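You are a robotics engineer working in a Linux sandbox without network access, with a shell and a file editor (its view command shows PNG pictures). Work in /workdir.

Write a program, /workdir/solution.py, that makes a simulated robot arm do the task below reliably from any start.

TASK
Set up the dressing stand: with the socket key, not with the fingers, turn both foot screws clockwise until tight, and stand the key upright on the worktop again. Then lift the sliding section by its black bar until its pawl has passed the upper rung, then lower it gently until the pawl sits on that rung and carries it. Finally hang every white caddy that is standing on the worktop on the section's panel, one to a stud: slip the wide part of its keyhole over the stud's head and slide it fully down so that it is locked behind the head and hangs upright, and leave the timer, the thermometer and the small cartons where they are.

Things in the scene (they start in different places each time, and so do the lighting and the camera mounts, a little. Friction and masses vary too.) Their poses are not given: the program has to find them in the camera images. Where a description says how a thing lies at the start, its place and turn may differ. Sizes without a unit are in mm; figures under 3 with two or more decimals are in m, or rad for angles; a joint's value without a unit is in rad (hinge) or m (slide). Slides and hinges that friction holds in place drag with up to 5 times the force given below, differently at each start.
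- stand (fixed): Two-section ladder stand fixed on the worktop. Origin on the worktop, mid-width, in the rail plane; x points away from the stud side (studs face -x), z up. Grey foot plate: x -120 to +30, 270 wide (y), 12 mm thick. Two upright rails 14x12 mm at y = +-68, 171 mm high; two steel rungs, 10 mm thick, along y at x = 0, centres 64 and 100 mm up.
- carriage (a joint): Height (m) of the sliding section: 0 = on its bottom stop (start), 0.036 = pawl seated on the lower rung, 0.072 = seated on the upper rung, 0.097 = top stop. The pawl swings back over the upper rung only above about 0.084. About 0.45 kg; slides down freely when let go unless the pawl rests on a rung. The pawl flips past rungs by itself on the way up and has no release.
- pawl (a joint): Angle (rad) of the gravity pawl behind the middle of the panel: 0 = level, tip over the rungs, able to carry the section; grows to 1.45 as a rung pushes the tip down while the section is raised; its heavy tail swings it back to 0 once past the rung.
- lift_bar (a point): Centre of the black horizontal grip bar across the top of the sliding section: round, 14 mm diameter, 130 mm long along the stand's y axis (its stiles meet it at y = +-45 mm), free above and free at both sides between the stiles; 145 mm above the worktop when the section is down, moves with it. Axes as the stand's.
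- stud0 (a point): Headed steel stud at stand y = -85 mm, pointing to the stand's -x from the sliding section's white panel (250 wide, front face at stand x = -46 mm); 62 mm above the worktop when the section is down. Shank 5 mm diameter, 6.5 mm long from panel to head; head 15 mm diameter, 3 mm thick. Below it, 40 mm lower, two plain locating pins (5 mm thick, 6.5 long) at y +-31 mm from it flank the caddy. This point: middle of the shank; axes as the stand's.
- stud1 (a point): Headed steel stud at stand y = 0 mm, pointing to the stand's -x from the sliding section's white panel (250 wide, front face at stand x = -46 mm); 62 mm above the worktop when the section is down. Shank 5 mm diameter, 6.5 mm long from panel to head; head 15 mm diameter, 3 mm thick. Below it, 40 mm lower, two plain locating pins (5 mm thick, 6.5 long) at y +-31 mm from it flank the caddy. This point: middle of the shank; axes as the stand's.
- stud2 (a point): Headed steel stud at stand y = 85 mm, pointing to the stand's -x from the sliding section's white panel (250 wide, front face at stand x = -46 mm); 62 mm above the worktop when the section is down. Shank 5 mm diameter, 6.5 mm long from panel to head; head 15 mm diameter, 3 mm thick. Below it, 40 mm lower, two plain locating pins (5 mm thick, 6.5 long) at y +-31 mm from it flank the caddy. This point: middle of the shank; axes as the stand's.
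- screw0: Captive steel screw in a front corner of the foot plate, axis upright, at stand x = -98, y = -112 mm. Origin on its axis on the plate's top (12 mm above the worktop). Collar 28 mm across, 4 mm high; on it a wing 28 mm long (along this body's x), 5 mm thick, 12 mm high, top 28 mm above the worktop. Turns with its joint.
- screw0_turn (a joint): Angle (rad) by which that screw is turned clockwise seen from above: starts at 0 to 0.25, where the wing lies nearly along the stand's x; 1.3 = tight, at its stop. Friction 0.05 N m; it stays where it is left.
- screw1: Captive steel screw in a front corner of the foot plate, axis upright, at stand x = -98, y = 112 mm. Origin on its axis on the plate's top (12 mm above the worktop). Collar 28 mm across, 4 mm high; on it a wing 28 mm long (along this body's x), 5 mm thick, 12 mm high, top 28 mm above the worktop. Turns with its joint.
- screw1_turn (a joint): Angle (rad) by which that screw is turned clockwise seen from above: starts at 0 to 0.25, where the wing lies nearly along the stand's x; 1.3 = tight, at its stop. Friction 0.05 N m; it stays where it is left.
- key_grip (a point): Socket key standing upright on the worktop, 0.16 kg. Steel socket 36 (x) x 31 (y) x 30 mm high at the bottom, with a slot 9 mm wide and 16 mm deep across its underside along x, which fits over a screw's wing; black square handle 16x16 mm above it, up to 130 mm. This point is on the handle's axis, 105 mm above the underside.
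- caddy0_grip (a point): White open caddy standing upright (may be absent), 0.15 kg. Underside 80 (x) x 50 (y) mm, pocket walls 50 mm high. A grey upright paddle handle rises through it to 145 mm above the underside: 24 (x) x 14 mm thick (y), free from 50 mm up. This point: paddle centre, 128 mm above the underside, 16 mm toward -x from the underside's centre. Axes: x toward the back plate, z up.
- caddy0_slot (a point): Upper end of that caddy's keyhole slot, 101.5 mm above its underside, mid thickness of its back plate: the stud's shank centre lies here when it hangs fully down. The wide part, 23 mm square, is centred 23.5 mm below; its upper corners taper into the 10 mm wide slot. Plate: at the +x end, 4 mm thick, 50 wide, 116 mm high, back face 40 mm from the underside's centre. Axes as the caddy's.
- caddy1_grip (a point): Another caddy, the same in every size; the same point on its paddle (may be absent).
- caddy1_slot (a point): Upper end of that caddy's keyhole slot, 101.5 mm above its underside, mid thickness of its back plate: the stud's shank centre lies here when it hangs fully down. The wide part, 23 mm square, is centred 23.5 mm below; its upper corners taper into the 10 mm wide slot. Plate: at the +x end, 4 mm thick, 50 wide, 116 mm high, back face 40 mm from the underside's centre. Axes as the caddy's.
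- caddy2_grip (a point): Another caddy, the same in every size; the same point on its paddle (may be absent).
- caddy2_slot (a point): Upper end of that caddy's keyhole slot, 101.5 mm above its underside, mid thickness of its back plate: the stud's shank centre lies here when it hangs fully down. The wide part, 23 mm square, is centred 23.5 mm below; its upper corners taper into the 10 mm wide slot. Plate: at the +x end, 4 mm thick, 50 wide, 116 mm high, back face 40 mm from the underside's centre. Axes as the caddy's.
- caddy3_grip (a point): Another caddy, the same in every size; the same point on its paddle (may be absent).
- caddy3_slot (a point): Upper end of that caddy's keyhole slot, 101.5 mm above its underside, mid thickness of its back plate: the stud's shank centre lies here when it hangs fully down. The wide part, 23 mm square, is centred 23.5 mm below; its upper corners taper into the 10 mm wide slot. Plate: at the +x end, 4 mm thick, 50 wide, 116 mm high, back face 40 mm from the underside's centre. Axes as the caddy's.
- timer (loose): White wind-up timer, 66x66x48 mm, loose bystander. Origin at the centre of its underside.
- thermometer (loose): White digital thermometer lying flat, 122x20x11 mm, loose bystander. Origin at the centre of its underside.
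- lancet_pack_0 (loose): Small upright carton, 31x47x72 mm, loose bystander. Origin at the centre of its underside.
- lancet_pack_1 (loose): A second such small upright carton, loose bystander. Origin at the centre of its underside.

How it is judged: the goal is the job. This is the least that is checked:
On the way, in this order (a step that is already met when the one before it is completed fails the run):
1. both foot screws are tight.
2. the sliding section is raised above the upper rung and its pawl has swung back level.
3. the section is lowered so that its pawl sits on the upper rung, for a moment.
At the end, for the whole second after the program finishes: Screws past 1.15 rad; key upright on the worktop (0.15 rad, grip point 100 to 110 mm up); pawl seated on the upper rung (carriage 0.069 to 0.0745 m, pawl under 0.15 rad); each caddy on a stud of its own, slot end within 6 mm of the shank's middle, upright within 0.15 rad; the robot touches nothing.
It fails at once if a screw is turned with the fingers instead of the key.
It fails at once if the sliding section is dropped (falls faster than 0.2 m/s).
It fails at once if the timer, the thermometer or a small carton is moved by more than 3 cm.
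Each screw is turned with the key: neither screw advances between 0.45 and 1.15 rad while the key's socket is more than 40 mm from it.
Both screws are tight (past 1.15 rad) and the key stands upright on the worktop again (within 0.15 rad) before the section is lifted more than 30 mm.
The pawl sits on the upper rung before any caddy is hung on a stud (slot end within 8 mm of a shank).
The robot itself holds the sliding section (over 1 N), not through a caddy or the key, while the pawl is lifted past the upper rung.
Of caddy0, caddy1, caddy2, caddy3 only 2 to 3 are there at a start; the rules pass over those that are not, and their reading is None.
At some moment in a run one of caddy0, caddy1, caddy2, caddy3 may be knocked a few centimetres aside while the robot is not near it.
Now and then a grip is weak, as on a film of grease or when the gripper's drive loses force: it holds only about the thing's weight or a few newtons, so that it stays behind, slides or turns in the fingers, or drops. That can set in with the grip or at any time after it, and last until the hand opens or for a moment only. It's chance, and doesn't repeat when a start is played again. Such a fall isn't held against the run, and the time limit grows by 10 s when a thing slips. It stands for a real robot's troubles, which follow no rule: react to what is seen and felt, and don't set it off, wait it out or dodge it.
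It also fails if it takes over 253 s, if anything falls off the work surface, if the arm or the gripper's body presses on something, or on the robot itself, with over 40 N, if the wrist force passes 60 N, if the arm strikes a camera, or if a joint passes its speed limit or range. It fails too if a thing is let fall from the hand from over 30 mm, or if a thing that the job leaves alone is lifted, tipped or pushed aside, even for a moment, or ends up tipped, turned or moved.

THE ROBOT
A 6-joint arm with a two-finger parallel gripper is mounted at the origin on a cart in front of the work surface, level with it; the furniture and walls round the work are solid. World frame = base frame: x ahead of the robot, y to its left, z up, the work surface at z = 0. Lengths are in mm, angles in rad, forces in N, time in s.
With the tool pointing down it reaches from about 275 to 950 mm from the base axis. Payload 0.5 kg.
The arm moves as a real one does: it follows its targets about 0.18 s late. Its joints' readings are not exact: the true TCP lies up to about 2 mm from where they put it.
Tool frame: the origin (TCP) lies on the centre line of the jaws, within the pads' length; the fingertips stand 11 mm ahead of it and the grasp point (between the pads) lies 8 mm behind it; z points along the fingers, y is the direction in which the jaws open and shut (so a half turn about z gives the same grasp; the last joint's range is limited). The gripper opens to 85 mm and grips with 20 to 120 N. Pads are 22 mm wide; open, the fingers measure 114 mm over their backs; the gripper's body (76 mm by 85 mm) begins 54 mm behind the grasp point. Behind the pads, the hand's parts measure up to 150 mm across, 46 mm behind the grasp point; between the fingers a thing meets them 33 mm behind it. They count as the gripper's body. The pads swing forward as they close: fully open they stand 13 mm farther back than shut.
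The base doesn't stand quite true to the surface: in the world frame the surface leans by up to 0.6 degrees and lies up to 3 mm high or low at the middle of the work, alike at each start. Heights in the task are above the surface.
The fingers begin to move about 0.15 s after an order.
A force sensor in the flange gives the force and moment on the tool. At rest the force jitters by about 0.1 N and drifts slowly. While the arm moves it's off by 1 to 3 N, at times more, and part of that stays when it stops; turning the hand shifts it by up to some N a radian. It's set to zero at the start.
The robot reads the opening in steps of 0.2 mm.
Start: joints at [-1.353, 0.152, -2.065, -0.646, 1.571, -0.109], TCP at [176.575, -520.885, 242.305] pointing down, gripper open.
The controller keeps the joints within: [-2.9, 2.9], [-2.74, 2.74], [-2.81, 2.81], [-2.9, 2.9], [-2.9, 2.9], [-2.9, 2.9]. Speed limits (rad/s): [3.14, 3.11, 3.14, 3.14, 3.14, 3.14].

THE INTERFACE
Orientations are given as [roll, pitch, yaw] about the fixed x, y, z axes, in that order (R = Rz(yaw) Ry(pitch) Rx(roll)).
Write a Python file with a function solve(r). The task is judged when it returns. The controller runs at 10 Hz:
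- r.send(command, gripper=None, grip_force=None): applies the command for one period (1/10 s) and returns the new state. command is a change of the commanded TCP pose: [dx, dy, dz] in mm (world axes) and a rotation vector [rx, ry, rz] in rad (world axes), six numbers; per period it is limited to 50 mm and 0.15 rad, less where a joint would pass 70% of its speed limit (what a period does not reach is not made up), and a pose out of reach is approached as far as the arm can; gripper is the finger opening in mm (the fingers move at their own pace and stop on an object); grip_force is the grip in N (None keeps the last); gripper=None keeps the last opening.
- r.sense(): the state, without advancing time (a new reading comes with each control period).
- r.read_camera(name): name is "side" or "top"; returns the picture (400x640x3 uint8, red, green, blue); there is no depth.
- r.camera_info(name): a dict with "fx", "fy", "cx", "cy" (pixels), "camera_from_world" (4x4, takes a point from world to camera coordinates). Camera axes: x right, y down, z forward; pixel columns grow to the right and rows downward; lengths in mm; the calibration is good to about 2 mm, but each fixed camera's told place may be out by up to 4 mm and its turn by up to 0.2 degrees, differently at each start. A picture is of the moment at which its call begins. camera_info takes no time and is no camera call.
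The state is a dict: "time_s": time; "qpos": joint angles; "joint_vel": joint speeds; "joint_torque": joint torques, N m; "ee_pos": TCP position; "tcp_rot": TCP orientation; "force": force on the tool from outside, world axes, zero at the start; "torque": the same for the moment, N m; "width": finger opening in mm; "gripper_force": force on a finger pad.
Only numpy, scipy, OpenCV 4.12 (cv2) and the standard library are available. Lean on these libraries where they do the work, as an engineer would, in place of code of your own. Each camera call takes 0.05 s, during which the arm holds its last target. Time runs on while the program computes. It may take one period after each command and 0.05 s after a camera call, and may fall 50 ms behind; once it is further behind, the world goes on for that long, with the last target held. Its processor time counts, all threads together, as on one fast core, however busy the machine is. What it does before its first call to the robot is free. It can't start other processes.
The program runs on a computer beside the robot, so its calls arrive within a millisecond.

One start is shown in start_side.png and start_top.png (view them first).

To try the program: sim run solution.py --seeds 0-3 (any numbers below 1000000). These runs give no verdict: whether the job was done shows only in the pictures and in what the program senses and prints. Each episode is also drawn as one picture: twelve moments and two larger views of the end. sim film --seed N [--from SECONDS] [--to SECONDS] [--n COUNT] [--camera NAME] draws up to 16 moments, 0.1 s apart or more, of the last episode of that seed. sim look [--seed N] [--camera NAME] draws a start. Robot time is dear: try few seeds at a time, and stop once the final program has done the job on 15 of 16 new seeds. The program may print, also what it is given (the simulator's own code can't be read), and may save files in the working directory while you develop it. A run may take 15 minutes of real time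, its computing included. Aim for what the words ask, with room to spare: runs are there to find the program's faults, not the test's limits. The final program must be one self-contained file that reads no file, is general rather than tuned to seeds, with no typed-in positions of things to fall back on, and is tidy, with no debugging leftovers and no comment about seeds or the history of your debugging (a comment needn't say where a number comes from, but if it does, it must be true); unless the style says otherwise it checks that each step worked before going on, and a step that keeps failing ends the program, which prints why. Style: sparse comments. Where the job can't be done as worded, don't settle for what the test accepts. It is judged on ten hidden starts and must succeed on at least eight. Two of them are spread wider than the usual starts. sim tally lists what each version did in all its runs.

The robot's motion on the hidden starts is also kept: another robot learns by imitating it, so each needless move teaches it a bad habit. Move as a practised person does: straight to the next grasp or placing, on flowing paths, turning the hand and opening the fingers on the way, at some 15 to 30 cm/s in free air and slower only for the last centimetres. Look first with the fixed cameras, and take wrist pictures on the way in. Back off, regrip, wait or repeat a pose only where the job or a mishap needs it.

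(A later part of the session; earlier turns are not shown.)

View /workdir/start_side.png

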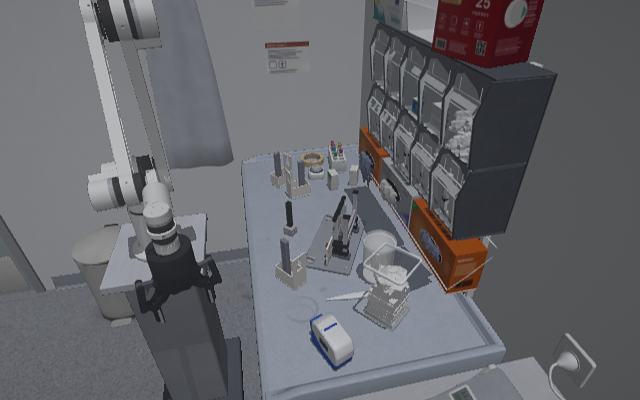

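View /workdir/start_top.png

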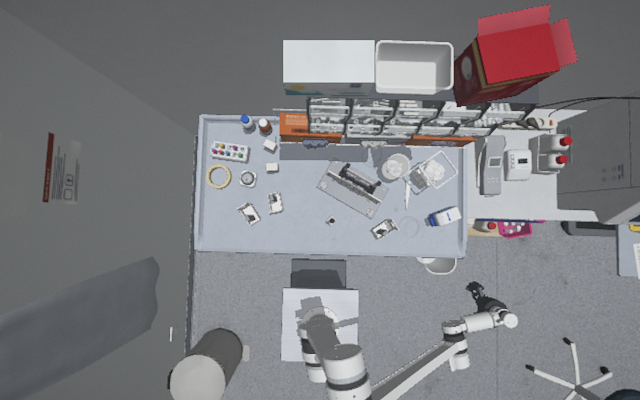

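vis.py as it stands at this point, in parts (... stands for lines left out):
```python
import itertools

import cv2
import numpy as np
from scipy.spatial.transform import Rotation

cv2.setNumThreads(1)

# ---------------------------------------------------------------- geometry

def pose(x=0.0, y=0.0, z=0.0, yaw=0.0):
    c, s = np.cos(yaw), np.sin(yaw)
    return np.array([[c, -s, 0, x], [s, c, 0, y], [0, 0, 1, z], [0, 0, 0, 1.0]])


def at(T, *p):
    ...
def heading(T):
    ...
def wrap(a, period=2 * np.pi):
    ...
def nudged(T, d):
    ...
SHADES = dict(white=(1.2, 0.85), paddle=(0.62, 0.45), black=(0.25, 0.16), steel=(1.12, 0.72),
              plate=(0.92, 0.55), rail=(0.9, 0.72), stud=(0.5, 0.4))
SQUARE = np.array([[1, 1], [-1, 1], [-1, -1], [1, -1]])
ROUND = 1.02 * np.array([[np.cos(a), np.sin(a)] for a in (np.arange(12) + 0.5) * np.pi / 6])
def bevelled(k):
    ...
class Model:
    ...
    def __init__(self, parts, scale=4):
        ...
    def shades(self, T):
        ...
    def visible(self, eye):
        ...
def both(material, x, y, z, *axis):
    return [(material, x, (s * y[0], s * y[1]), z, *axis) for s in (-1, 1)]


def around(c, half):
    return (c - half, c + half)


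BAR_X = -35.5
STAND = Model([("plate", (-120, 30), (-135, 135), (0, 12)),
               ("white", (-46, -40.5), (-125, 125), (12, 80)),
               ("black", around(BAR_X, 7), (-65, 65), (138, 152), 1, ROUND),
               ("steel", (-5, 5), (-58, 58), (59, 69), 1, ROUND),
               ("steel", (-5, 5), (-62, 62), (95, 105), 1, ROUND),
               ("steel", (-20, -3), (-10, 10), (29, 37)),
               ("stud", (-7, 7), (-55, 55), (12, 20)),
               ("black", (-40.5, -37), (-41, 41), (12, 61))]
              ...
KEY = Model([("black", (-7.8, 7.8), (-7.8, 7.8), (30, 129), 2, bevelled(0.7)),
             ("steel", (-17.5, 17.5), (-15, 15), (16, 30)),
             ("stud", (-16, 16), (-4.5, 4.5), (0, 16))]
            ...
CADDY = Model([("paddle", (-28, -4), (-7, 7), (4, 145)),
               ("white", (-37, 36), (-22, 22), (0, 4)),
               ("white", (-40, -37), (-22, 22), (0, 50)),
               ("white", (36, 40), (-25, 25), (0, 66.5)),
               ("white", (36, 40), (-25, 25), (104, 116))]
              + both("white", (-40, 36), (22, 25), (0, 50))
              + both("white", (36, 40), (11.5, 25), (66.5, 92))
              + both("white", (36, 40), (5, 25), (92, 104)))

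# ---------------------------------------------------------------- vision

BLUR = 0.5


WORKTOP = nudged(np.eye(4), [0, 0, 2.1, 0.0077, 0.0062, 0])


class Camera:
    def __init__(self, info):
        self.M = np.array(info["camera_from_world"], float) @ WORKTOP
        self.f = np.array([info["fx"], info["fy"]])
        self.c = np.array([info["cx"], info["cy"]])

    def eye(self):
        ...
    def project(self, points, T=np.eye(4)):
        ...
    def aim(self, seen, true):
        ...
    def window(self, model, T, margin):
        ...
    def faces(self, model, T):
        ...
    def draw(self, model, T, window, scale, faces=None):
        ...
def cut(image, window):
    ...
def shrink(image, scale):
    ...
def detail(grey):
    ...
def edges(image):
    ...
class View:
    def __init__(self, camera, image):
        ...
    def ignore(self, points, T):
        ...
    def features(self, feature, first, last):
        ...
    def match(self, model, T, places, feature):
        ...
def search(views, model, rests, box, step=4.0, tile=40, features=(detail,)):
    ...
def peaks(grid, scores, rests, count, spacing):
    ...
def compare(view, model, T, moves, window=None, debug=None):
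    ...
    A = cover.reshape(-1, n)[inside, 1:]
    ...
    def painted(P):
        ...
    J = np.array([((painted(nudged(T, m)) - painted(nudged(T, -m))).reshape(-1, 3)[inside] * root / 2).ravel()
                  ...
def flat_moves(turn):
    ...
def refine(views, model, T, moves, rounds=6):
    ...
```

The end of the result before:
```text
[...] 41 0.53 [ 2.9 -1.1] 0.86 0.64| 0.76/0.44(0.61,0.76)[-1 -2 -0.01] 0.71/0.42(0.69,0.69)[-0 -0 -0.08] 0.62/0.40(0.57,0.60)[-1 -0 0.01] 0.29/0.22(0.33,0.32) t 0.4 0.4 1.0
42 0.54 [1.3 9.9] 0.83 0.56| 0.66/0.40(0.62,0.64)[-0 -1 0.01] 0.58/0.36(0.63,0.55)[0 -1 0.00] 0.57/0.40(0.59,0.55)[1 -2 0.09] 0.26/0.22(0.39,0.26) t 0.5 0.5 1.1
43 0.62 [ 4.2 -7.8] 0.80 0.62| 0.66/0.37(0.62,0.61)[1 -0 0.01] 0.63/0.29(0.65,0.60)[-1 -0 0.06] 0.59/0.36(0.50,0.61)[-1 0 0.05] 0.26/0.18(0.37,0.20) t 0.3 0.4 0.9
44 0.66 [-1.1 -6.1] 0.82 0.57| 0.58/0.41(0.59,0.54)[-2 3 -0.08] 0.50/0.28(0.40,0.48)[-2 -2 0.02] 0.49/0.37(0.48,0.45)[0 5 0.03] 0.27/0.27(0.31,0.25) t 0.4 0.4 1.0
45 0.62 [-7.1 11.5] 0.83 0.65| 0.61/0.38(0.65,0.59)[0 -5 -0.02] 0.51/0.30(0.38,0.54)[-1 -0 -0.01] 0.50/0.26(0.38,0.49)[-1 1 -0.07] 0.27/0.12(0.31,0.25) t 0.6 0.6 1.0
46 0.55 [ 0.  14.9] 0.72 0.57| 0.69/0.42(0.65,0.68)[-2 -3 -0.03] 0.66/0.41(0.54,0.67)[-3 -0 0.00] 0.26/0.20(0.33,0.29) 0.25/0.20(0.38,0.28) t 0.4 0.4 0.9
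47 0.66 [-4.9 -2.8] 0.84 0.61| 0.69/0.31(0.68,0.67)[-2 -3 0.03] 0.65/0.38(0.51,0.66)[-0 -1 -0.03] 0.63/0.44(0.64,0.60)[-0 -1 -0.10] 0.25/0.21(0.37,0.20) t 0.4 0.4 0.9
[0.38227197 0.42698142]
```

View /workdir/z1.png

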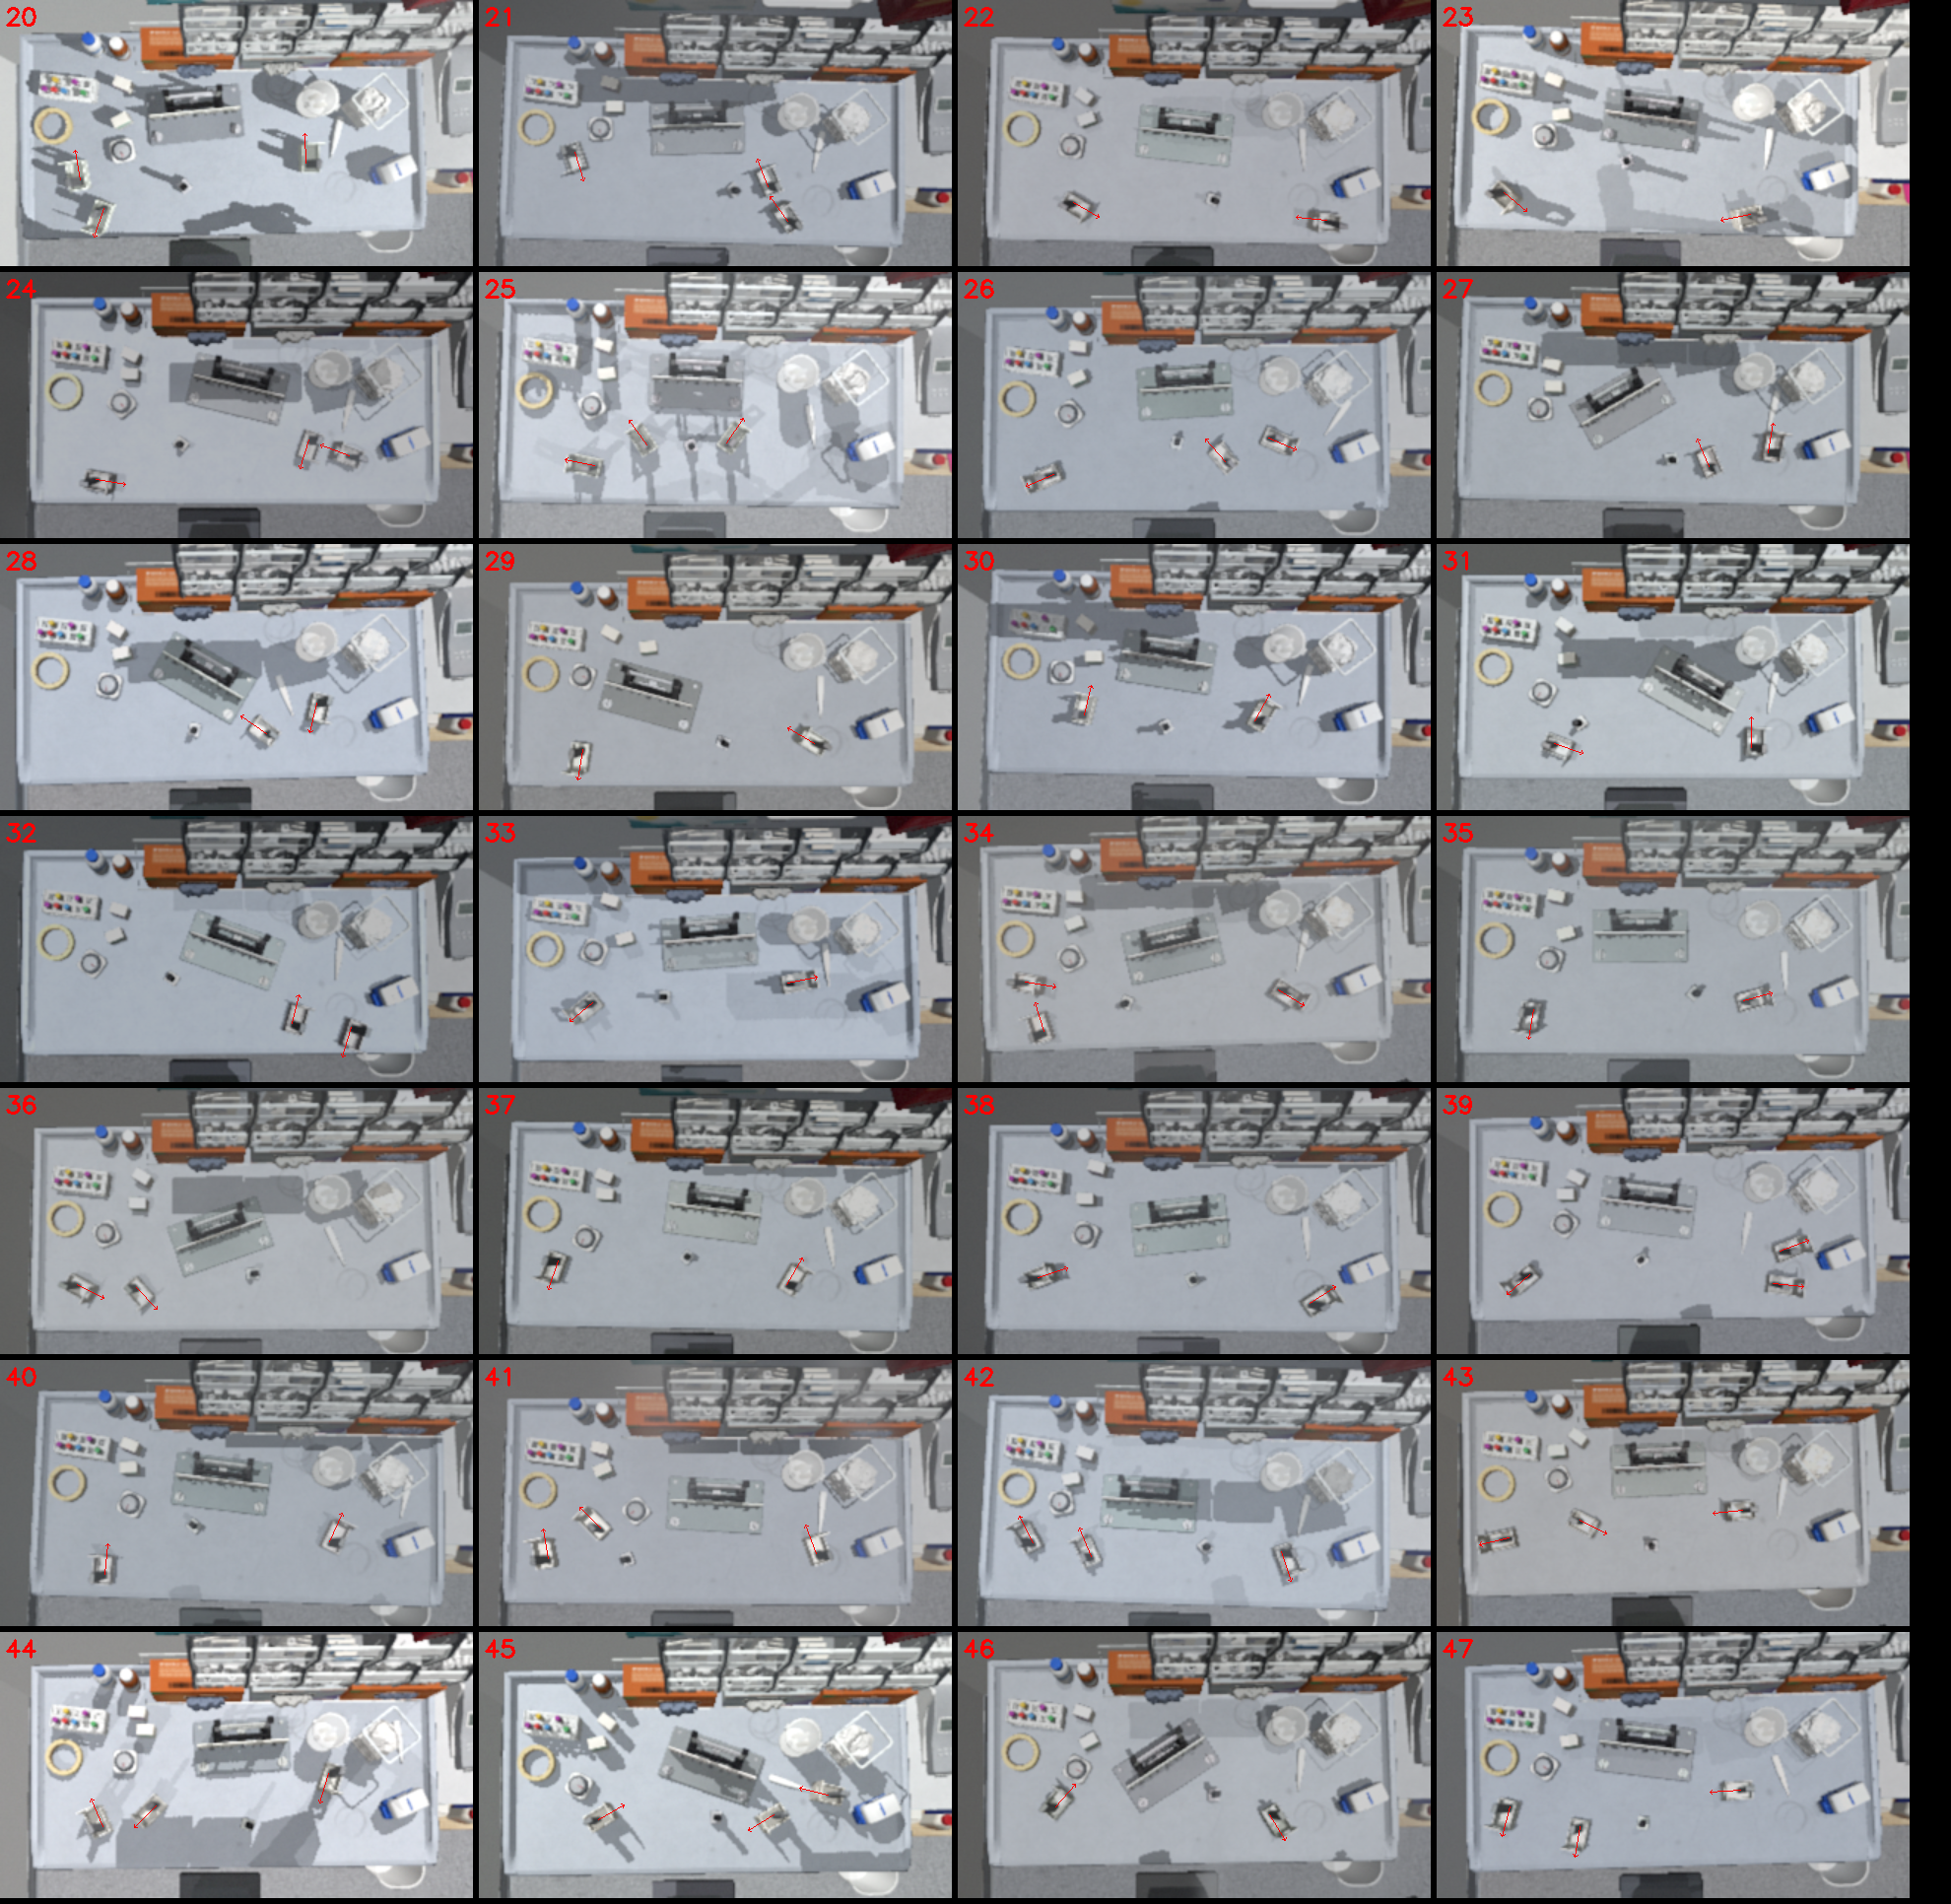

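```bash
cd /workdir; cat > head.py <<'E'
"""Dressing stand: tighten the foot screws, raise the section, hang the caddies.

Things are found by drawing their models into the two fixed cameras' pictures. All poses are
in the worktop's frame as the top camera sees it; the arm is tied to that frame by finding
its own hand in the top picture.
"""
import itertools

import cv2
import numpy as np
from scipy.spatial.transform import Rotation

cv2.setNumThreads(1)

# The worktop in the base frame: its lean was measured by touch, its height with the cameras.
WORKTOP = np.eye(4)
WORKTOP[:3, :3] = Rotation.from_rotvec([0.0077, 0.0062, 0]).as_matrix()
WORKTOP[2, 3] = 2.1

REACH = (280, 760, -520, 520)
SCREWS = [(-98, -112), (-98, 112)]
STUDS = [-85, 0, 85]
BAR_X, BAR_Z, PANEL_X, STUD_Z, SEAT = -35.5, 145, -46, 62, 72
PADDLE_X = -16
KEY_TCP, CADDY_TCP, BAR_TCP = 97, 118, BAR_Z - 10


class Mishap(Exception):
    """A step went wrong and may be tried again."""


class Stuck(Exception):
    """The job cannot go on."""


E
python3 - <<'E'
s=open('vis.py').read()
s=s[s.index('# ---------------------------------------------------------------- geometry'):]
s=s.replace('WORKTOP = nudged(np.eye(4), [0, 0, 2.1, 0.0077, 0.0062, 0])\n\n\n','').replace('BAR_X = -35.5\n','')
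s=s.replace('''
# ---------------------------------------------------------------- vision''','''
HAND = Model([("black", (-37, 37), (-37, 37), (120, 163), 2, ROUND),
              ("white", (-20.5, 20.5), (-20.5, 20.5), (163, 240), 2, ROUND)]
             + both("stud", (-12.5, 12.5), (30, 68), (55, 75)))
WRIST_LINK = np.array(list(itertools.product((-150, -10), (-28, 28), (190, 245))), float)

# ---------------------------------------------------------------- vision''')
open('core.py','w').write(s)
E
cat > scene.py <<'E'


def near(point, radius):
    return (point[0] - radius, point[0] + radius + 0.1, point[1] - radius, point[1] + radius + 0.1)


def turned(count, span=2 * np.pi, pivot=0):
    return [pose(yaw=a) @ pose(-pivot) for a in np.arange(count) * span / count]


def best_match(views, model, rests, box, step=2.0):
    grid, scores = search(views, model, rests, box, step, features=(detail, edges, edges))
    return peaks(grid, scores, rests, 1, step)[0]


def likeness(view, model, T):
    return best_match([view], model, [pose(z=T[2, 3]) @ pose(*-T[:3, 3]) @ T], near(T[:2, 3], 2))[0]


class Thing:
    """A loose thing at rest, and how well each camera showed it there."""

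    def __init__(self, model, T, views):
        self.model, self.T = model, T
        self.scores = [likeness(view, model, T) for view in views]
        self.score = np.sqrt(np.prod(np.maximum(self.scores, 0)))

    def unmoved(self, view, index, share):
        return likeness(view, self.model, self.T) > share * self.scores[index]


def find_stand(top, side):
    """Also turns the side camera so that it agrees with the top one."""
    rests = [pose(yaw=a) for a in np.arange(-1.2, 1.21, 0.1)]
    score, T = peaks(*search([top], STAND, rests, (420, 800, -280, 280), tile=70), rests, 1, 1)[0]
    if score < 0.33:
        raise Stuck("the stand is not to be seen")
    T = refine([top], STAND, T, flat_moves(0.012), 10)[0]
    aside = best_match([side], STAND, [pose(yaw=heading(T))], near(T[:2, 3], 26))[1]
    aside = refine([side], STAND, aside, flat_moves(0.012), 10)[0]
    side.camera.aim(at(aside, -40, 0, 50), at(T, -40, 0, 50))
    return refine([top, side], STAND, T, flat_moves(0.012), 3)[0]


def find_key(views, box):
    rests = turned(4, np.pi / 2)
    rough = peaks(*search(views, KEY, rests, box, 3.0, 50), rests, 4, 40)
    fine = [best_match(views, KEY, turned(12, np.pi), near(T[:2, 3], 4))[1] for _, T in rough]
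    T = max((Thing(KEY, T, views) for T in fine), key=lambda key: key.score).T
    fits = [refine(views, KEY, T @ turn, flat_moves(0.08)) for turn in turned(6, np.pi)]
    return Thing(KEY, min(fits, key=lambda fit: fit[1])[0], views)


def find_caddies(views, box, taken, count):
    """The likeliest caddies standing in the box, clear of the footprints that are taken."""
    rests = turned(12, pivot=PADDLE_X)
    grid, scores = search(views, CADDY, rests, box)
    scores[:, clearance(grid, taken) < 18] = 0
    rough = peaks(grid, scores, rests, 2 * count + 1, 45)
    rests = turned(30, pivot=PADDLE_X)
    fine = [best_match(views, CADDY, rests, near(at(T, PADDLE_X, 0, 0), 8)) for _, T in rough]
    fine.sort(key=lambda match: -match[0])
    things = [Thing(CADDY, refine(views, CADDY, T, flat_moves(0.04))[0], views) for _, T in fine[:count + 1]]
    found = []
    for thing in sorted(things, key=lambda thing: -thing.score):
        if clearance(thing.T[:2, 3], [footprint(other) for other in found]) > 20:
            found.append(thing)
    return found[:count]


def find_hand(view, hand, base_angle):
    view.ignore(WRIST_LINK, pose(*hand[:3, 3], base_angle))
    rest = pose(-hand[0, 3], -hand[1, 3]) @ hand
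    rough = peaks(*search([view], HAND, [rest], near(hand[:2, 3], 12), 1.5), [rest], 1, 1)[0][1]
    return refine([view], HAND, rough, flat_moves(0)[:2])[0]

# ---------------------------------------------------------------- paths


def footprint(thing):
    return thing.T, (thing.model.hi.max(0) - thing.model.lo.min(0))[:2] / 2


def clearance(points, footprints):
    """Distance from each point to the nearest of the rectangles (pose, half size)."""
    least = np.full(np.shape(points)[:-1], 1e3)
    for T, half in footprints:
        d = np.abs((points - T[:2, 3]) @ T[:2, :2]) - half
        least = np.minimum(least, np.linalg.norm(np.maximum(d, 0), axis=-1) + np.minimum(d.max(-1), 0))
    return least


def route(start, goal, outline, footprints, margin=18):
    """Quickest way for a held outline between hand poses, by at most one corner; None if blocked."""
    def gaps(poses):
        z = (poses[..., 0] + 1j * poses[..., 1])[..., None] + np.exp(1j * poses[..., 3:4]) * outline
        return clearance(np.stack([z.real, z.imag], -1), footprints).min(-1)

    def free(a, b):
        poses = a[..., None, :] + (b - a)[..., None, :] * np.linspace(0, 1, 14)[:, None]
        need = margin
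        for end in (start, goal):
            need = np.minimum(need, gaps(end) - 1 + 0.1 * np.linalg.norm((poses - end)[..., :2], axis=-1))
        return (gaps(poses) >= need).all(-1)

    if free(start, goal):
        return [goal]
    steps = np.arange(-180, 181, 30)
    corners = np.array([[*((start + goal)[:2] / 2 + (dx, dy)), start[2], start[3] + k * (goal - start)[3]]
                        for dx in steps for dy in steps for k in (0, 0.5, 1)])
    corners = corners[(corners[:, 0] > REACH[0] + 30) & (corners[:, 0] < max(start[0], goal[0]) + 20)]
    cost = sum(duration(corners - end, FAST) + np.linalg.norm((corners - end)[:, :2], axis=1) / FAST
               for end in (start, goal))
    for batch in np.array_split(corners[np.argsort(cost)], 8):
        fine = free(start, batch) & free(batch, goal)
        if fine.any():
            return [batch[np.argmax(fine)], goal]
    return None


def rim(x0, x1, half):
    return np.array([x + 1j * y for x in np.linspace(x0, x1, 4) for y in (-half, 0, half)])

# ---------------------------------------------------------------- arm


FAST, EASY, SLOW, TURN = 270, 110, 12, 1.25
START = np.array([176.575, -520.885, 242.305])
DOWN = np.diag([1.0, -1, -1])


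def duration(change, speed):
    return np.maximum(np.linalg.norm(change[..., :3], axis=-1) / speed, np.abs(change[..., 3]) / TURN)


def wrist_angle(point, yaw):
    return np.arctan2(point[1], point[0]) - np.arcsin(60 / np.hypot(*point[:2])) - yaw


class Arm:
    """Hand poses are (x, y, z, yaw). The aim runs along straight lines and the command is its
    moving average, which rounds the corners and eases every start and stop."""

    SMOOTHING = np.array([1, 2, 3, 2, 1]) / 9

    def __init__(self, r):
        self.r, self.state = r, r.sense()
        self.offset = np.zeros(3)
        self.opening, self.grip, self.holding = 85, 80, None
        yaw = self.state["tcp_rot"][2]
        self.sent = pose(*START, yaw)
        self.forces = [self.force()]
        self.halt(np.append(at(np.linalg.inv(WORKTOP), *START), yaw))

    def hand(self):
        T = pose(*self.state["ee_pos"])
        T[:3, :3] = Rotation.from_euler("xyz", self.state["tcp_rot"]).as_matrix() @ DOWN
        return pose(*self.offset) @ np.linalg.inv(WORKTOP) @ T

    def place(self):
        T = self.hand()
        return np.append(T[:3, 3], self.aim[3] + wrap(heading(T) - self.aim[3]))

    def force(self):
        return np.concatenate([self.state["force"], self.state["torque"]])

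    def recent_force(self, count=4):
        return np.median(self.forces[-count:], 0)

    def halt(self, where):
        self.aim = np.array(where, float)
        self.trail = np.tile(self.aim, (len(self.SMOOTHING), 1))

    def recalibrate(self, offset):
        self.halt_shift = np.append(offset - self.offset, 0)
        self.aim, self.trail, self.offset = self.aim + self.halt_shift, self.trail + self.halt_shift, offset

    def tick(self):
        self.trail = np.vstack([self.trail[1:], self.aim])
        target = WORKTOP @ pose(*-self.offset) @ pose(*self.SMOOTHING @ self.trail)
        turn = Rotation.from_matrix(target[:3, :3] @ self.sent[:3, :3].T).as_rotvec()
        self.state = self.r.send([*(target - self.sent)[:3, 3], *turn], self.opening, self.grip)
        self.sent = target
        self.forces = self.forces[-11:] + [self.force()]
        if self.holding and self.state["width"] < 7:
            what, self.holding = self.holding, None
            self.halt(self.place())
            raise Mishap(f"the {what} slipped out of the fingers")

    def advance(self, goal, speed):
        """One period towards the goal; True when the aim has got there."""
        periods = max(1, int(np.ceil(duration(goal - self.aim, speed) * 10 - 0.2)))
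        self.aim = self.aim + (goal - self.aim) / periods
        self.tick()
        return periods == 1

    def move(self, goal, speed=FAST, each=None, limit=18):
        """Through free air; an unexpected force stops the hand."""
        rest = self.recent_force(8)
        for count in itertools.count():
            there = self.advance(np.array(goal, float), speed)
            if np.linalg.norm((self.force() - rest)[:3]) > limit:
                self.halt(self.place())
                raise Mishap("the hand met something on its way")
            if each:
                each(count)
            if there:
                return

    def settle(self, periods=4):
        for _ in range(periods):
            self.tick()

    def feel(self, goal, speed, threshold=3.0):
        """Slowly towards the goal. On contact stops there and gives the unloaded force, else None."""
        goal = np.array(goal, float)
        back = (self.aim - goal)[:3] / np.linalg.norm((self.aim - goal)[:3])
        free, left, last = [self.recent_force()], 6, self.place()
        while left:
            left -= self.advance(goal, speed)
            now, rest = self.place(), np.median(free[-6:], 0)
            braking = np.linalg.norm((now - last)[:3]) * 10 > 2 * speed
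            if (self.force() - rest)[:3] @ back > threshold + 4 * braking:
                stop = self.SMOOTHING @ self.trail
                stop[:3] += back * ((now - stop)[:3] @ back - 0.4)
                self.halt(stop)
                return rest
            free.append(self.force())
            last = now
        return None

    def close(self, what, thickness):
        self.settle(3)
        self.opening = 0
        for _ in range(12):
            before = self.state["width"]
            self.tick()
            if self.state["width"] < thickness + 8 and before - self.state["width"] < 0.5:
                break
        if abs(self.state["width"] - thickness + 0.8) > 2.5:
            raise Mishap(f"the fingers closed to {self.state['width']:.0f} mm on the {what}")
        self.holding = what

    def release(self, opening):
        self.holding, self.opening = None, opening
        self.settle(3)

    def raised(self, height):
        return [*self.aim[:2], max(height, self.aim[2]), self.aim[3]]
E
cat > job.py <<'E'

# ---------------------------------------------------------------- the job


class Job:
    def __init__(self, r):
        self.r, self.arm = r, Arm(r)
        self.cameras = {name: Camera(r.camera_info(name)) for name in ("top", "side")}
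        views = self.look()
        self.stand = find_stand(*views)
        self.yaw = heading(self.stand)
        self.key = find_key(views, REACH)
        found = find_caddies(views, REACH, [self.plate(), footprint(self.key)], 3)
        print("stand", self.stand[:2, 3].round(1), round(self.yaw, 3), "key", self.key.T[:2, 3].round(1), round(heading(self.key.T), 2), [(c.T[:2, 3].round(), round(heading(c.T), 2), round(c.score, 2)) for c in found])  # DEV
        self.caddies = found[:2] + [caddy for caddy in found[2:] if caddy.score > 0.3]
        self.blank = np.abs(views[0].features(detail, (0, 0), (640, 400)))
        self.loose = list(SCREWS)
        self.height, self.hung, self.calibrated = 0, [], False

    def view(self, name):
        return View(self.cameras[name], self.r.read_camera(name))

    def look(self):
        return [self.view("top"), self.view("side")]

    def plate(self):
        return self.stand @ pose(-45), (75, 135)

    def hanging(self, stud):
        return self.stand @ pose(PANEL_X - 40, stud, STUD_Z + SEAT - 101.5)

    def obstacles(self, but=None):
        things = [footprint(thing) for thing in self.caddies + [self.key] if thing is not but]
        hung = [(self.hanging(stud), (40, 25)) for stud in self.hung]
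        return things + hung + [(self.stand @ pose(-13), (33, 125))]

    def attempt(self, name, step, recover, tries=4):
        for count in range(tries):
            try:
                if count:
                    recover()
                return step()
            except Mishap as mishap:
                print(f"{name}: {mishap}")
        raise Stuck(f"{name} failed {tries} times")

    def run(self):
        self.attempt("tightening the screws", self.do_screws, self.recover_key)
        self.attempt("raising the section", self.do_section, self.recover_section)
        while self.caddies and len(self.hung) < len(STUDS):
            self.attempt("hanging a caddy", self.do_caddy, self.recover_caddy)
        self.arm.move([*at(self.hanging(self.hung[-1]), -70, 0, 0)[:2], 230, self.arm.aim[3]], 150)
        self.arm.settle(6)

    def carry(self, goal, outline, but, over):
        arm, goal = self.arm, np.array(goal, float)
        way = route(arm.aim, goal, outline, self.obstacles(but))
        if way is None:
            way = [arm.raised(over), [*goal[:2], over, goal[3]], goal]
        if len(way) > 1: print("detour", np.round(way))  # DEV
        for corner in way:
            arm.move(corner)

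    def check_caddies(self):
        """Finds again any caddy that is no longer where it was."""
        views = self.look()
        for caddy in list(self.caddies):
            if not any(caddy.unmoved(view, i, 0.75) for i, view in enumerate(views)):
                found = find_caddies(views, near(caddy.T[:2, 3], 90), self.obstacles(caddy), 1)
                print("moved", caddy.T[:2, 3].round(), [(c.T[:2, 3].round(), c.score) for c in found])  # DEV
                if found and found[0].score > 0.3:
                    self.caddies[self.caddies.index(caddy)] = found[0]

    # ------------------------------------------------------------ screws

    def do_screws(self):
        self.loose.sort(key=lambda screw: np.linalg.norm(at(self.stand, *screw, 0) - self.key.T[:3, 3]))
        self.take_key()
        while self.loose:
            self.seat_key(self.loose[0])
            self.turn_screw()
            self.loose.pop(0)
            self.arm.move([*self.arm.aim[:2], KEY_TCP + 42, self.arm.aim[3]], 70)
        self.stand_key()

    def yaw_at_screw(self, twist):
        """Hand yaw that lays the slot along the wing and leaves the wrist room for the turn."""
        yaws = self.yaw - 0.125 - twist + np.pi * np.arange(-2, 3)
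        angles = wrist_angle(at(self.stand, -98, 0, 0), yaws)
        return min(yaws[(angles > -2.5) & (angles < 0.85)], key=lambda yaw: abs(yaw - self.arm.aim[3]))

    def take_key(self):
        arm, T = self.arm, self.key.T
        paddles = [(c.T @ pose(PADDLE_X), (12, 7)) for c in self.caddies]

        def cost(twist):
            end = self.yaw_at_screw(twist)
            yaw = end + wrap(heading(T) - twist - end, np.pi)
            knuckles = T[:2, 3] + np.outer([-60, -40, 40, 60], [-np.sin(yaw), np.cos(yaw)])
            crowded = max(0, 25 - clearance(knuckles, paddles).min())
            return 2 * twist + crowded + 9 * (abs(wrist_angle(T[:2, 3], yaw)) > 2.8), yaw, twist

        _, yaw, self.twist = min(map(cost, (0, np.pi / 2)))
        arm.opening = 46
        arm.move([*T[:2, 3], 185, yaw])
        seen = []

        def calibrate(count):
            if 2 <= count <= 4 and not self.calibrated:
                hand = pose(*-arm.offset) @ arm.hand()
                seen.append((find_hand(self.view("top"), hand, arm.state["qpos"][0]) - hand)[:3, 3])
                # A camera's error of aim grows from the height of the hand down to the worktop.
                arm.recalibrate(1.15 * np.median(seen, 0))
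                self.calibrated = count == 4
                print("hand", seen[-1].round(2))  # DEV

        arm.move([*T[:2, 3], KEY_TCP + T[2, 3], yaw], EASY, calibrate, limit=10)
        arm.close("key", 16)
        arm.move(arm.raised(KEY_TCP + 42), EASY)

    def seat_key(self, screw):
        arm = self.arm
        x, y = at(self.stand, *screw, 0)[:2]
        yaw = self.yaw_at_screw(self.twist)
        self.carry([x, y, KEY_TCP + 42, yaw], rim(-18, 18, 18), self.key, KEY_TCP + 160)
        arm.move([x, y, KEY_TCP + 33, yaw], 35)
        self.view("side")  # DEV
        rest = arm.feel([x, y, KEY_TCP + 19, yaw], 14)
        if rest is not None and arm.place()[2] > KEY_TCP + 23:
            print("blocked at", arm.place()[2] - KEY_TCP)  # DEV
            if not self.wiggle_in(rest):
                raise Mishap("the key would not go over the wing")
            arm.feel([*arm.aim[:2], KEY_TCP + 19, arm.aim[3]], 20, 6)
        print("seated", ((arm.place()[:2] - (x, y)) @ self.stand[:2, :2]).round(1), round(arm.place()[2] - KEY_TCP, 1))  # DEV

    def wiggle_in(self, rest):
        """Presses lightly and works the key across and about the wing until it drops over it."""
        arm = self.arm
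        centre, top = arm.aim.copy(), arm.place()[2]
        across = pose(yaw=self.yaw - 0.125)[:2, 1]
        for t in np.arange(0.1, 6, 0.1):
            sideways = min(2.2 + 0.6 * t, 5) * np.sin(2 * np.pi * t / 2.2)
            z = arm.aim[2] + np.clip(0.06 * ((arm.force() - rest)[2] - 4), -0.3, 0.5)
            arm.halt([*centre[:2] + sideways * across, z, centre[3] + 0.09 * np.sin(2 * np.pi * t / 0.9)])
            arm.tick()
            if arm.place()[2] < top - 1.3:
                print("in after", round(t, 1))  # DEV
                arm.halt([*arm.place()[:2], z, arm.place()[3]])
                return True
        return False

    def turn_screw(self):
        arm = self.arm
        upright = arm.aim[3] + wrap(self.yaw - self.twist - arm.aim[3], np.pi)
        rest, drag = arm.recent_force()[5], []
        while upright - arm.aim[3] < 1.8:
            arm.aim[3] -= 0.09 if upright - arm.aim[3] < 1.25 else 0.025
            arm.tick()
            angle, torque = upright - arm.place()[3], arm.force()[5] - rest
            if 0.5 < angle < 1.1:
                drag.append(torque)
            if torque > np.median(drag or [0.3]) + 0.3:
                break
        else:
            raise Mishap("the key turned without meeting the screw's stop")
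        print("stop at", round(angle, 3), "torque", round(torque, 2), "drag", np.median(drag).round(3), ((arm.place() - arm.aim)[:2] @ self.stand[:2, :2]).round(1), (arm.force()[:2] @ self.stand[:2, :2]).round(1))  # DEV
        arm.halt([*arm.aim[:3], arm.place()[3]])
        if angle < 1.3:
            raise Mishap("the screw jammed before its stop")
        arm.move([*arm.aim[:3], upright - 1.32])

    def key_spot(self):
        """A bare place near the stand, off the caddies' ways to it."""
        local = np.array(list(itertools.product(range(-320, -150, 15), range(-150, 151, 15))), float)
        spots = local @ self.stand[:2, :2].T + self.stand[:2, 3]
        lanes = [(self.stand @ pose(-120), (85, 125))]
        for caddy in self.caddies:
            side = np.sign((np.linalg.inv(self.stand) @ caddy.T)[1, 3])
            a, b = caddy.T[:2, 3], at(self.stand, -140, 50 * side, 0)[:2]
            lanes.append((pose(*(a + b) / 2, 0, np.arctan2(*(b - a)[::-1])), (np.linalg.norm(b - a) / 2, 50)))
        uv = self.cameras["top"].project(np.c_[spots, np.zeros(len(spots))]).astype(int)
        busy = cv2.blur(self.blank, (15, 15))[uv[:, 1], uv[:, 0]]
        busy[np.linalg.norm(spots - self.key.T[:2, 3], axis=1) < 40] = 0
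        cost = (np.linalg.norm(spots - self.arm.aim[:2], axis=1) + np.linalg.norm(local, axis=1) + 1e4 * busy
                + 4 * np.maximum(0, 45 - clearance(spots, lanes))
                + 50 * np.maximum(0, 80 - clearance(spots, [footprint(c) for c in self.caddies]))
                + 50 * np.maximum(0, REACH[0] + 65 - spots[:, 0]))
        return spots[np.argmin(cost)]

    def stand_key(self):
        arm = self.arm
        self.check_caddies()
        spot, yaw = self.key_spot(), arm.aim[3]
        self.carry([*spot, KEY_TCP + 36, yaw], rim(-18, 18, 18), self.key, KEY_TCP + 160)
        arm.move([*spot, KEY_TCP + 6, yaw], 80)
        if arm.feel([*spot, KEY_TCP - 12, yaw], SLOW, 2.0) is None:
            raise Mishap("the key did not meet the worktop")
        print("key down", spot.round(), round(arm.place()[2] - KEY_TCP, 1))  # DEV
        arm.release(38)
        self.key.T = pose(*spot, 0, yaw + self.twist)
        arm.move(arm.raised(165), 150)

    def recover_key(self):
        raise Stuck("no recovery")

    # ------------------------------------------------------------ sliding section

    def do_section(self):
        arm = self.arm
        x, y = at(self.stand, BAR_X, 0, 0)[:2]
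        yaw = min(self.yaw + np.pi / 2 * np.array([-1, 1]), key=lambda yaw: abs(yaw - arm.aim[3]))
        arm.opening = 38
        arm.move([x, y, BAR_TCP + self.height + 52, yaw], 220)
        arm.move([x, y, BAR_TCP + self.height, yaw], 90, limit=10)
        empty = arm.recent_force()
        arm.close("bar", 14)
        print("bar side force", ((arm.force() - empty)[:2] @ self.stand[:2, :2]).round(1))  # DEV
        arm.move([x, y, BAR_TCP + 80, yaw], 80, limit=30)
        arm.move([x, y, BAR_TCP + 92, yaw], 40, limit=30)
        arm.settle(7)
        arm.move([x, y, BAR_TCP + SEAT + 6, yaw], 35, limit=30)
        if arm.feel([x, y, BAR_TCP + SEAT - 8, yaw], SLOW, 4) is None:
            raise Mishap("the pawl did not catch the upper rung")
        print("section at", round(arm.place()[2] - BAR_TCP, 1))  # DEV
        arm.settle(2)
        arm.release(38)
        self.height = SEAT
        arm.move(arm.raised(BAR_TCP + SEAT + 48), 150)

    def recover_section(self):
        raise Stuck("no recovery")

    # ------------------------------------------------------------ caddies

    def next_caddy(self):
        """Each caddy gets the stud in its own order across the stand; the middle one is hung first."""
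        def across(caddy):
            return (np.linalg.inv(self.stand) @ caddy.T)[1, 3]

        caddies = sorted(self.caddies, key=across)
        free = [stud for stud in STUDS if stud not in self.hung]
        studs = min(itertools.combinations(free, len(caddies)),
                    key=lambda studs: sum(abs(across(c) - s) for c, s in zip(caddies, studs)))
        return min(zip(caddies, studs), key=lambda pair: (abs(pair[1]), abs(across(pair[0]))))

    def caddy_yaws(self, caddy, stud):
        """Hand yaws for picking and hanging. Where the wrist's range allows no square grip,
        the closing jaws turn the caddy the last bit."""
        options = []
        pick_at, hang_at = at(caddy.T, PADDLE_X, 0, 0), at(self.hanging(stud), PADDLE_X - 30, 0, 0)
        for i, j in itertools.product(range(-2, 3), range(-1, 2)):
            pick, hang = heading(caddy.T) + i * np.pi, self.yaw + j * np.pi
            if (i - j) % 2 == 0 and abs(wrist_angle(hang_at, hang)) < 2.82:
                angle = wrist_angle(pick_at, pick)
                excess = angle - np.clip(angle, -2.85, 2.85)
                options.append((100 * abs(excess) + abs(pick - self.arm.aim[3]) + 1.5 * abs(hang - pick),
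                                pick + excess, hang, (-1) ** i))
        return min(options)[1:]

    def do_caddy(self):
        arm = self.arm
        self.check_caddies()
        caddy, stud = self.next_caddy()
        pick, yaw, facing = self.caddy_yaws(caddy, stud)
        x, y = at(caddy.T, PADDLE_X, 0, 0)[:2]
        arm.opening = 44
        if self.hung:
            arm.move([*at(self.hanging(self.hung[-1]), -45, 0, 0)[:2], 215, arm.aim[3]], 170)
        else:
            arm.move([*at(self.stand, -90, 0, 0)[:2], arm.aim[2], arm.aim[3]])
        arm.move([x, y, 200, pick])

        def dev(count):  # DEV
            if count == 2: print("side", round(likeness(self.view("side"), CADDY, caddy.T), 2), np.round(caddy.scores, 2))  # DEV
            if count == 4: print("hand", (find_hand(self.view("top"), arm.hand(), arm.state["qpos"][0]) - arm.hand())[:3, 3].round(1))  # DEV
        arm.move([x, y, CADDY_TCP, pick], EASY, dev, limit=10)
        arm.close("caddy", 14)
        arm.move(arm.raised(CADDY_TCP + 80), 150)
        entry = self.hanging(stud) @ pose(PADDLE_X, 0, 24 + CADDY_TCP)
        self.carry([*at(entry, -45, 0, 10), yaw], facing * rim(-24, 56, 25), caddy, CADDY_TCP + 165)
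        arm.move([*at(entry, -15, 0, 0), yaw], 70)
        self.view("side")  # DEV
        self.hang(entry, yaw)
        arm.release(36)
        self.caddies.remove(caddy)
        self.hung.append(stud)

    def hang(self, entry, yaw):
        arm = self.arm

        def depth():
            return at(np.linalg.inv(entry), *arm.place()[:3])

        if arm.feel([*at(entry, 8, 0, 0), yaw], 15, 2.5) is None:
            raise Mishap("the caddy did not meet the panel")
        reached = depth()[0]
        print("panel at", depth().round(1))  # DEV
        if reached < -4:
            raise Mishap("the stud missed the keyhole")
        arm.move([*at(entry, reached - 0.6, 0, -17), yaw], 35)
        rest = arm.feel([*at(entry, reached - 0.6, 0, -31), yaw], SLOW, 3)
        print("slot end at", depth().round(1), rest is not None)  # DEV
        if rest is None or depth()[2] > -20:
            raise Mishap("the caddy did not slide fully down on the stud")

    def recover_caddy(self):
        raise Stuck("no recovery")


def solve(r):
    try:
        Job(r).run()
    except Stuck as stuck:
        print(f"Stopped: {stuck}")
E
cat > rec.py <<'E'


_solve = solve


class _Rec:
    def __init__(s, r):
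        s.r, s.log, s.pics = r, [], []
    def sense(s): return s.r.sense()
    def camera_info(s, n): return s.r.camera_info(n)
    def read_camera(s, n):
        st = s.r.sense(); im = s.r.read_camera(n); s.pics.append((n, st, im, len(s.log))); return im
    def send(s, c, g=None, f=None):
        import sys
        fr = sys._getframe(1); arm = fr.f_locals.get('self'); names = []
        while fr and len(names) < 5: names.append(fr.f_code.co_name); fr = fr.f_back
        st = s.r.send(c, g, f)
        s.log.append(dict(st, c=arm.SMOOTHING @ arm.trail, off=arm.offset.copy(), tag='<'.join(n for n in names if n not in ('tick', 'advance', 'attempt', 'run', 'solve')), open=g))
        return st


def solve(r):
    import pickle, traceback
    rec = _Rec(r); info = {n: r.camera_info(n) for n in ('top', 'side')}
    try: _solve(rec)
    except Exception: print(traceback.format_exc())
    finally:
        tag = '%.2f' % info['top']['camera_from_world'][2, 3]; print('TAG', tag)
        try: pickle.dump((rec.log, rec.pics, info), open(f'/workdir/data/r{tag}.pkl', 'wb'))
        except Exception as e: print(e)
E
cat > go.sh <<'E'
#!/bin/bash
cd /workdir; cat head.py core.py scene.py job.py > lib.py; cat lib.py rec.py > dev.py
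sim run dev.py --seeds $1 > last.log; cat last.log >> all.log; grep -v "TAG\|drawn, pic" last.log | sed 's/np.float64//g; s/array//g; s/np.float32//g; s/peaks (.*limit)://'
python3 - <<'P'
import re,os
for s,t in re.findall(r'seed (\d+):.*?TAG ([\d.]+)',open('last.log').read(),re.S):
    if os.path.exists(f'data/r{t}.pkl'): os.rename(f'data/r{t}.pkl',f'data/run{s}.pkl')
P
E
chmod +x go.sh; cat > plog.py <<'E'
import pickle,numpy as np,sys
from head import WORKTOP
np.set_printoptions(suppress=True,linewidth=200)
L=pickle.load(open(f'data/run{sys.argv[1]}.pkl','rb'))[0]
for s in L:
    if float(sys.argv[2])<=s['time_s']<=float(sys.argv[3]):
        p=(np.linalg.inv(WORKTOP)@[*s['ee_pos'],1])[:3]+s['off']
        print('%.1f'%s['time_s'],s['tag'][:18],p.round(1),'%.2f'%s['tcp_rot'][2],'e',(p-s['c'][:3]).round(1),'F',s['force'].round(1),'M',s['torque'].round(2),'%.1f %.0f'%(s['width'],s['gripper_force']))
E
./go.sh 3; ls pics
```

```text
seed 3: ran (24.12 s, 1.97 s of it while the program computed)
   {'wrist_N': 48.04, 'joint_speed': 0.35}
  printed:
    stand [614.2  73.1] 0.56 key [476.4 -40.7] 2.54 [(([ 435., -316.]), (-2.37), (0.78)), (([ 357., -432.]), (-1.23), (0.75)), (([282., 210.]), (-1.76), (0.23))]
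    hand [ 1.06 -3.13  0.  ]
    hand [ 1.41 -2.9   0.  ]
    hand [ 1.5  -3.29  0.  ]
    seated [ 0.4 -0.2] 19.5
    stop at 1.477 torque 0.64 drag 0.194 [-0.3 -0.6] [-1.8 -0.4]
    seated [-0.  0.] 19.2
    stop at 1.476 torque 0.67 drag 0.207 [-0.1 -0.5] [-3.1 -4.1]
    key down [403. 118.] 1.0
    bar side force [-27.2  13.7]
    raising the section: the hand met something on its way
    Stopped: no recovery
1 run
film_26_3.png
film_51_3.png
look_1.png
```

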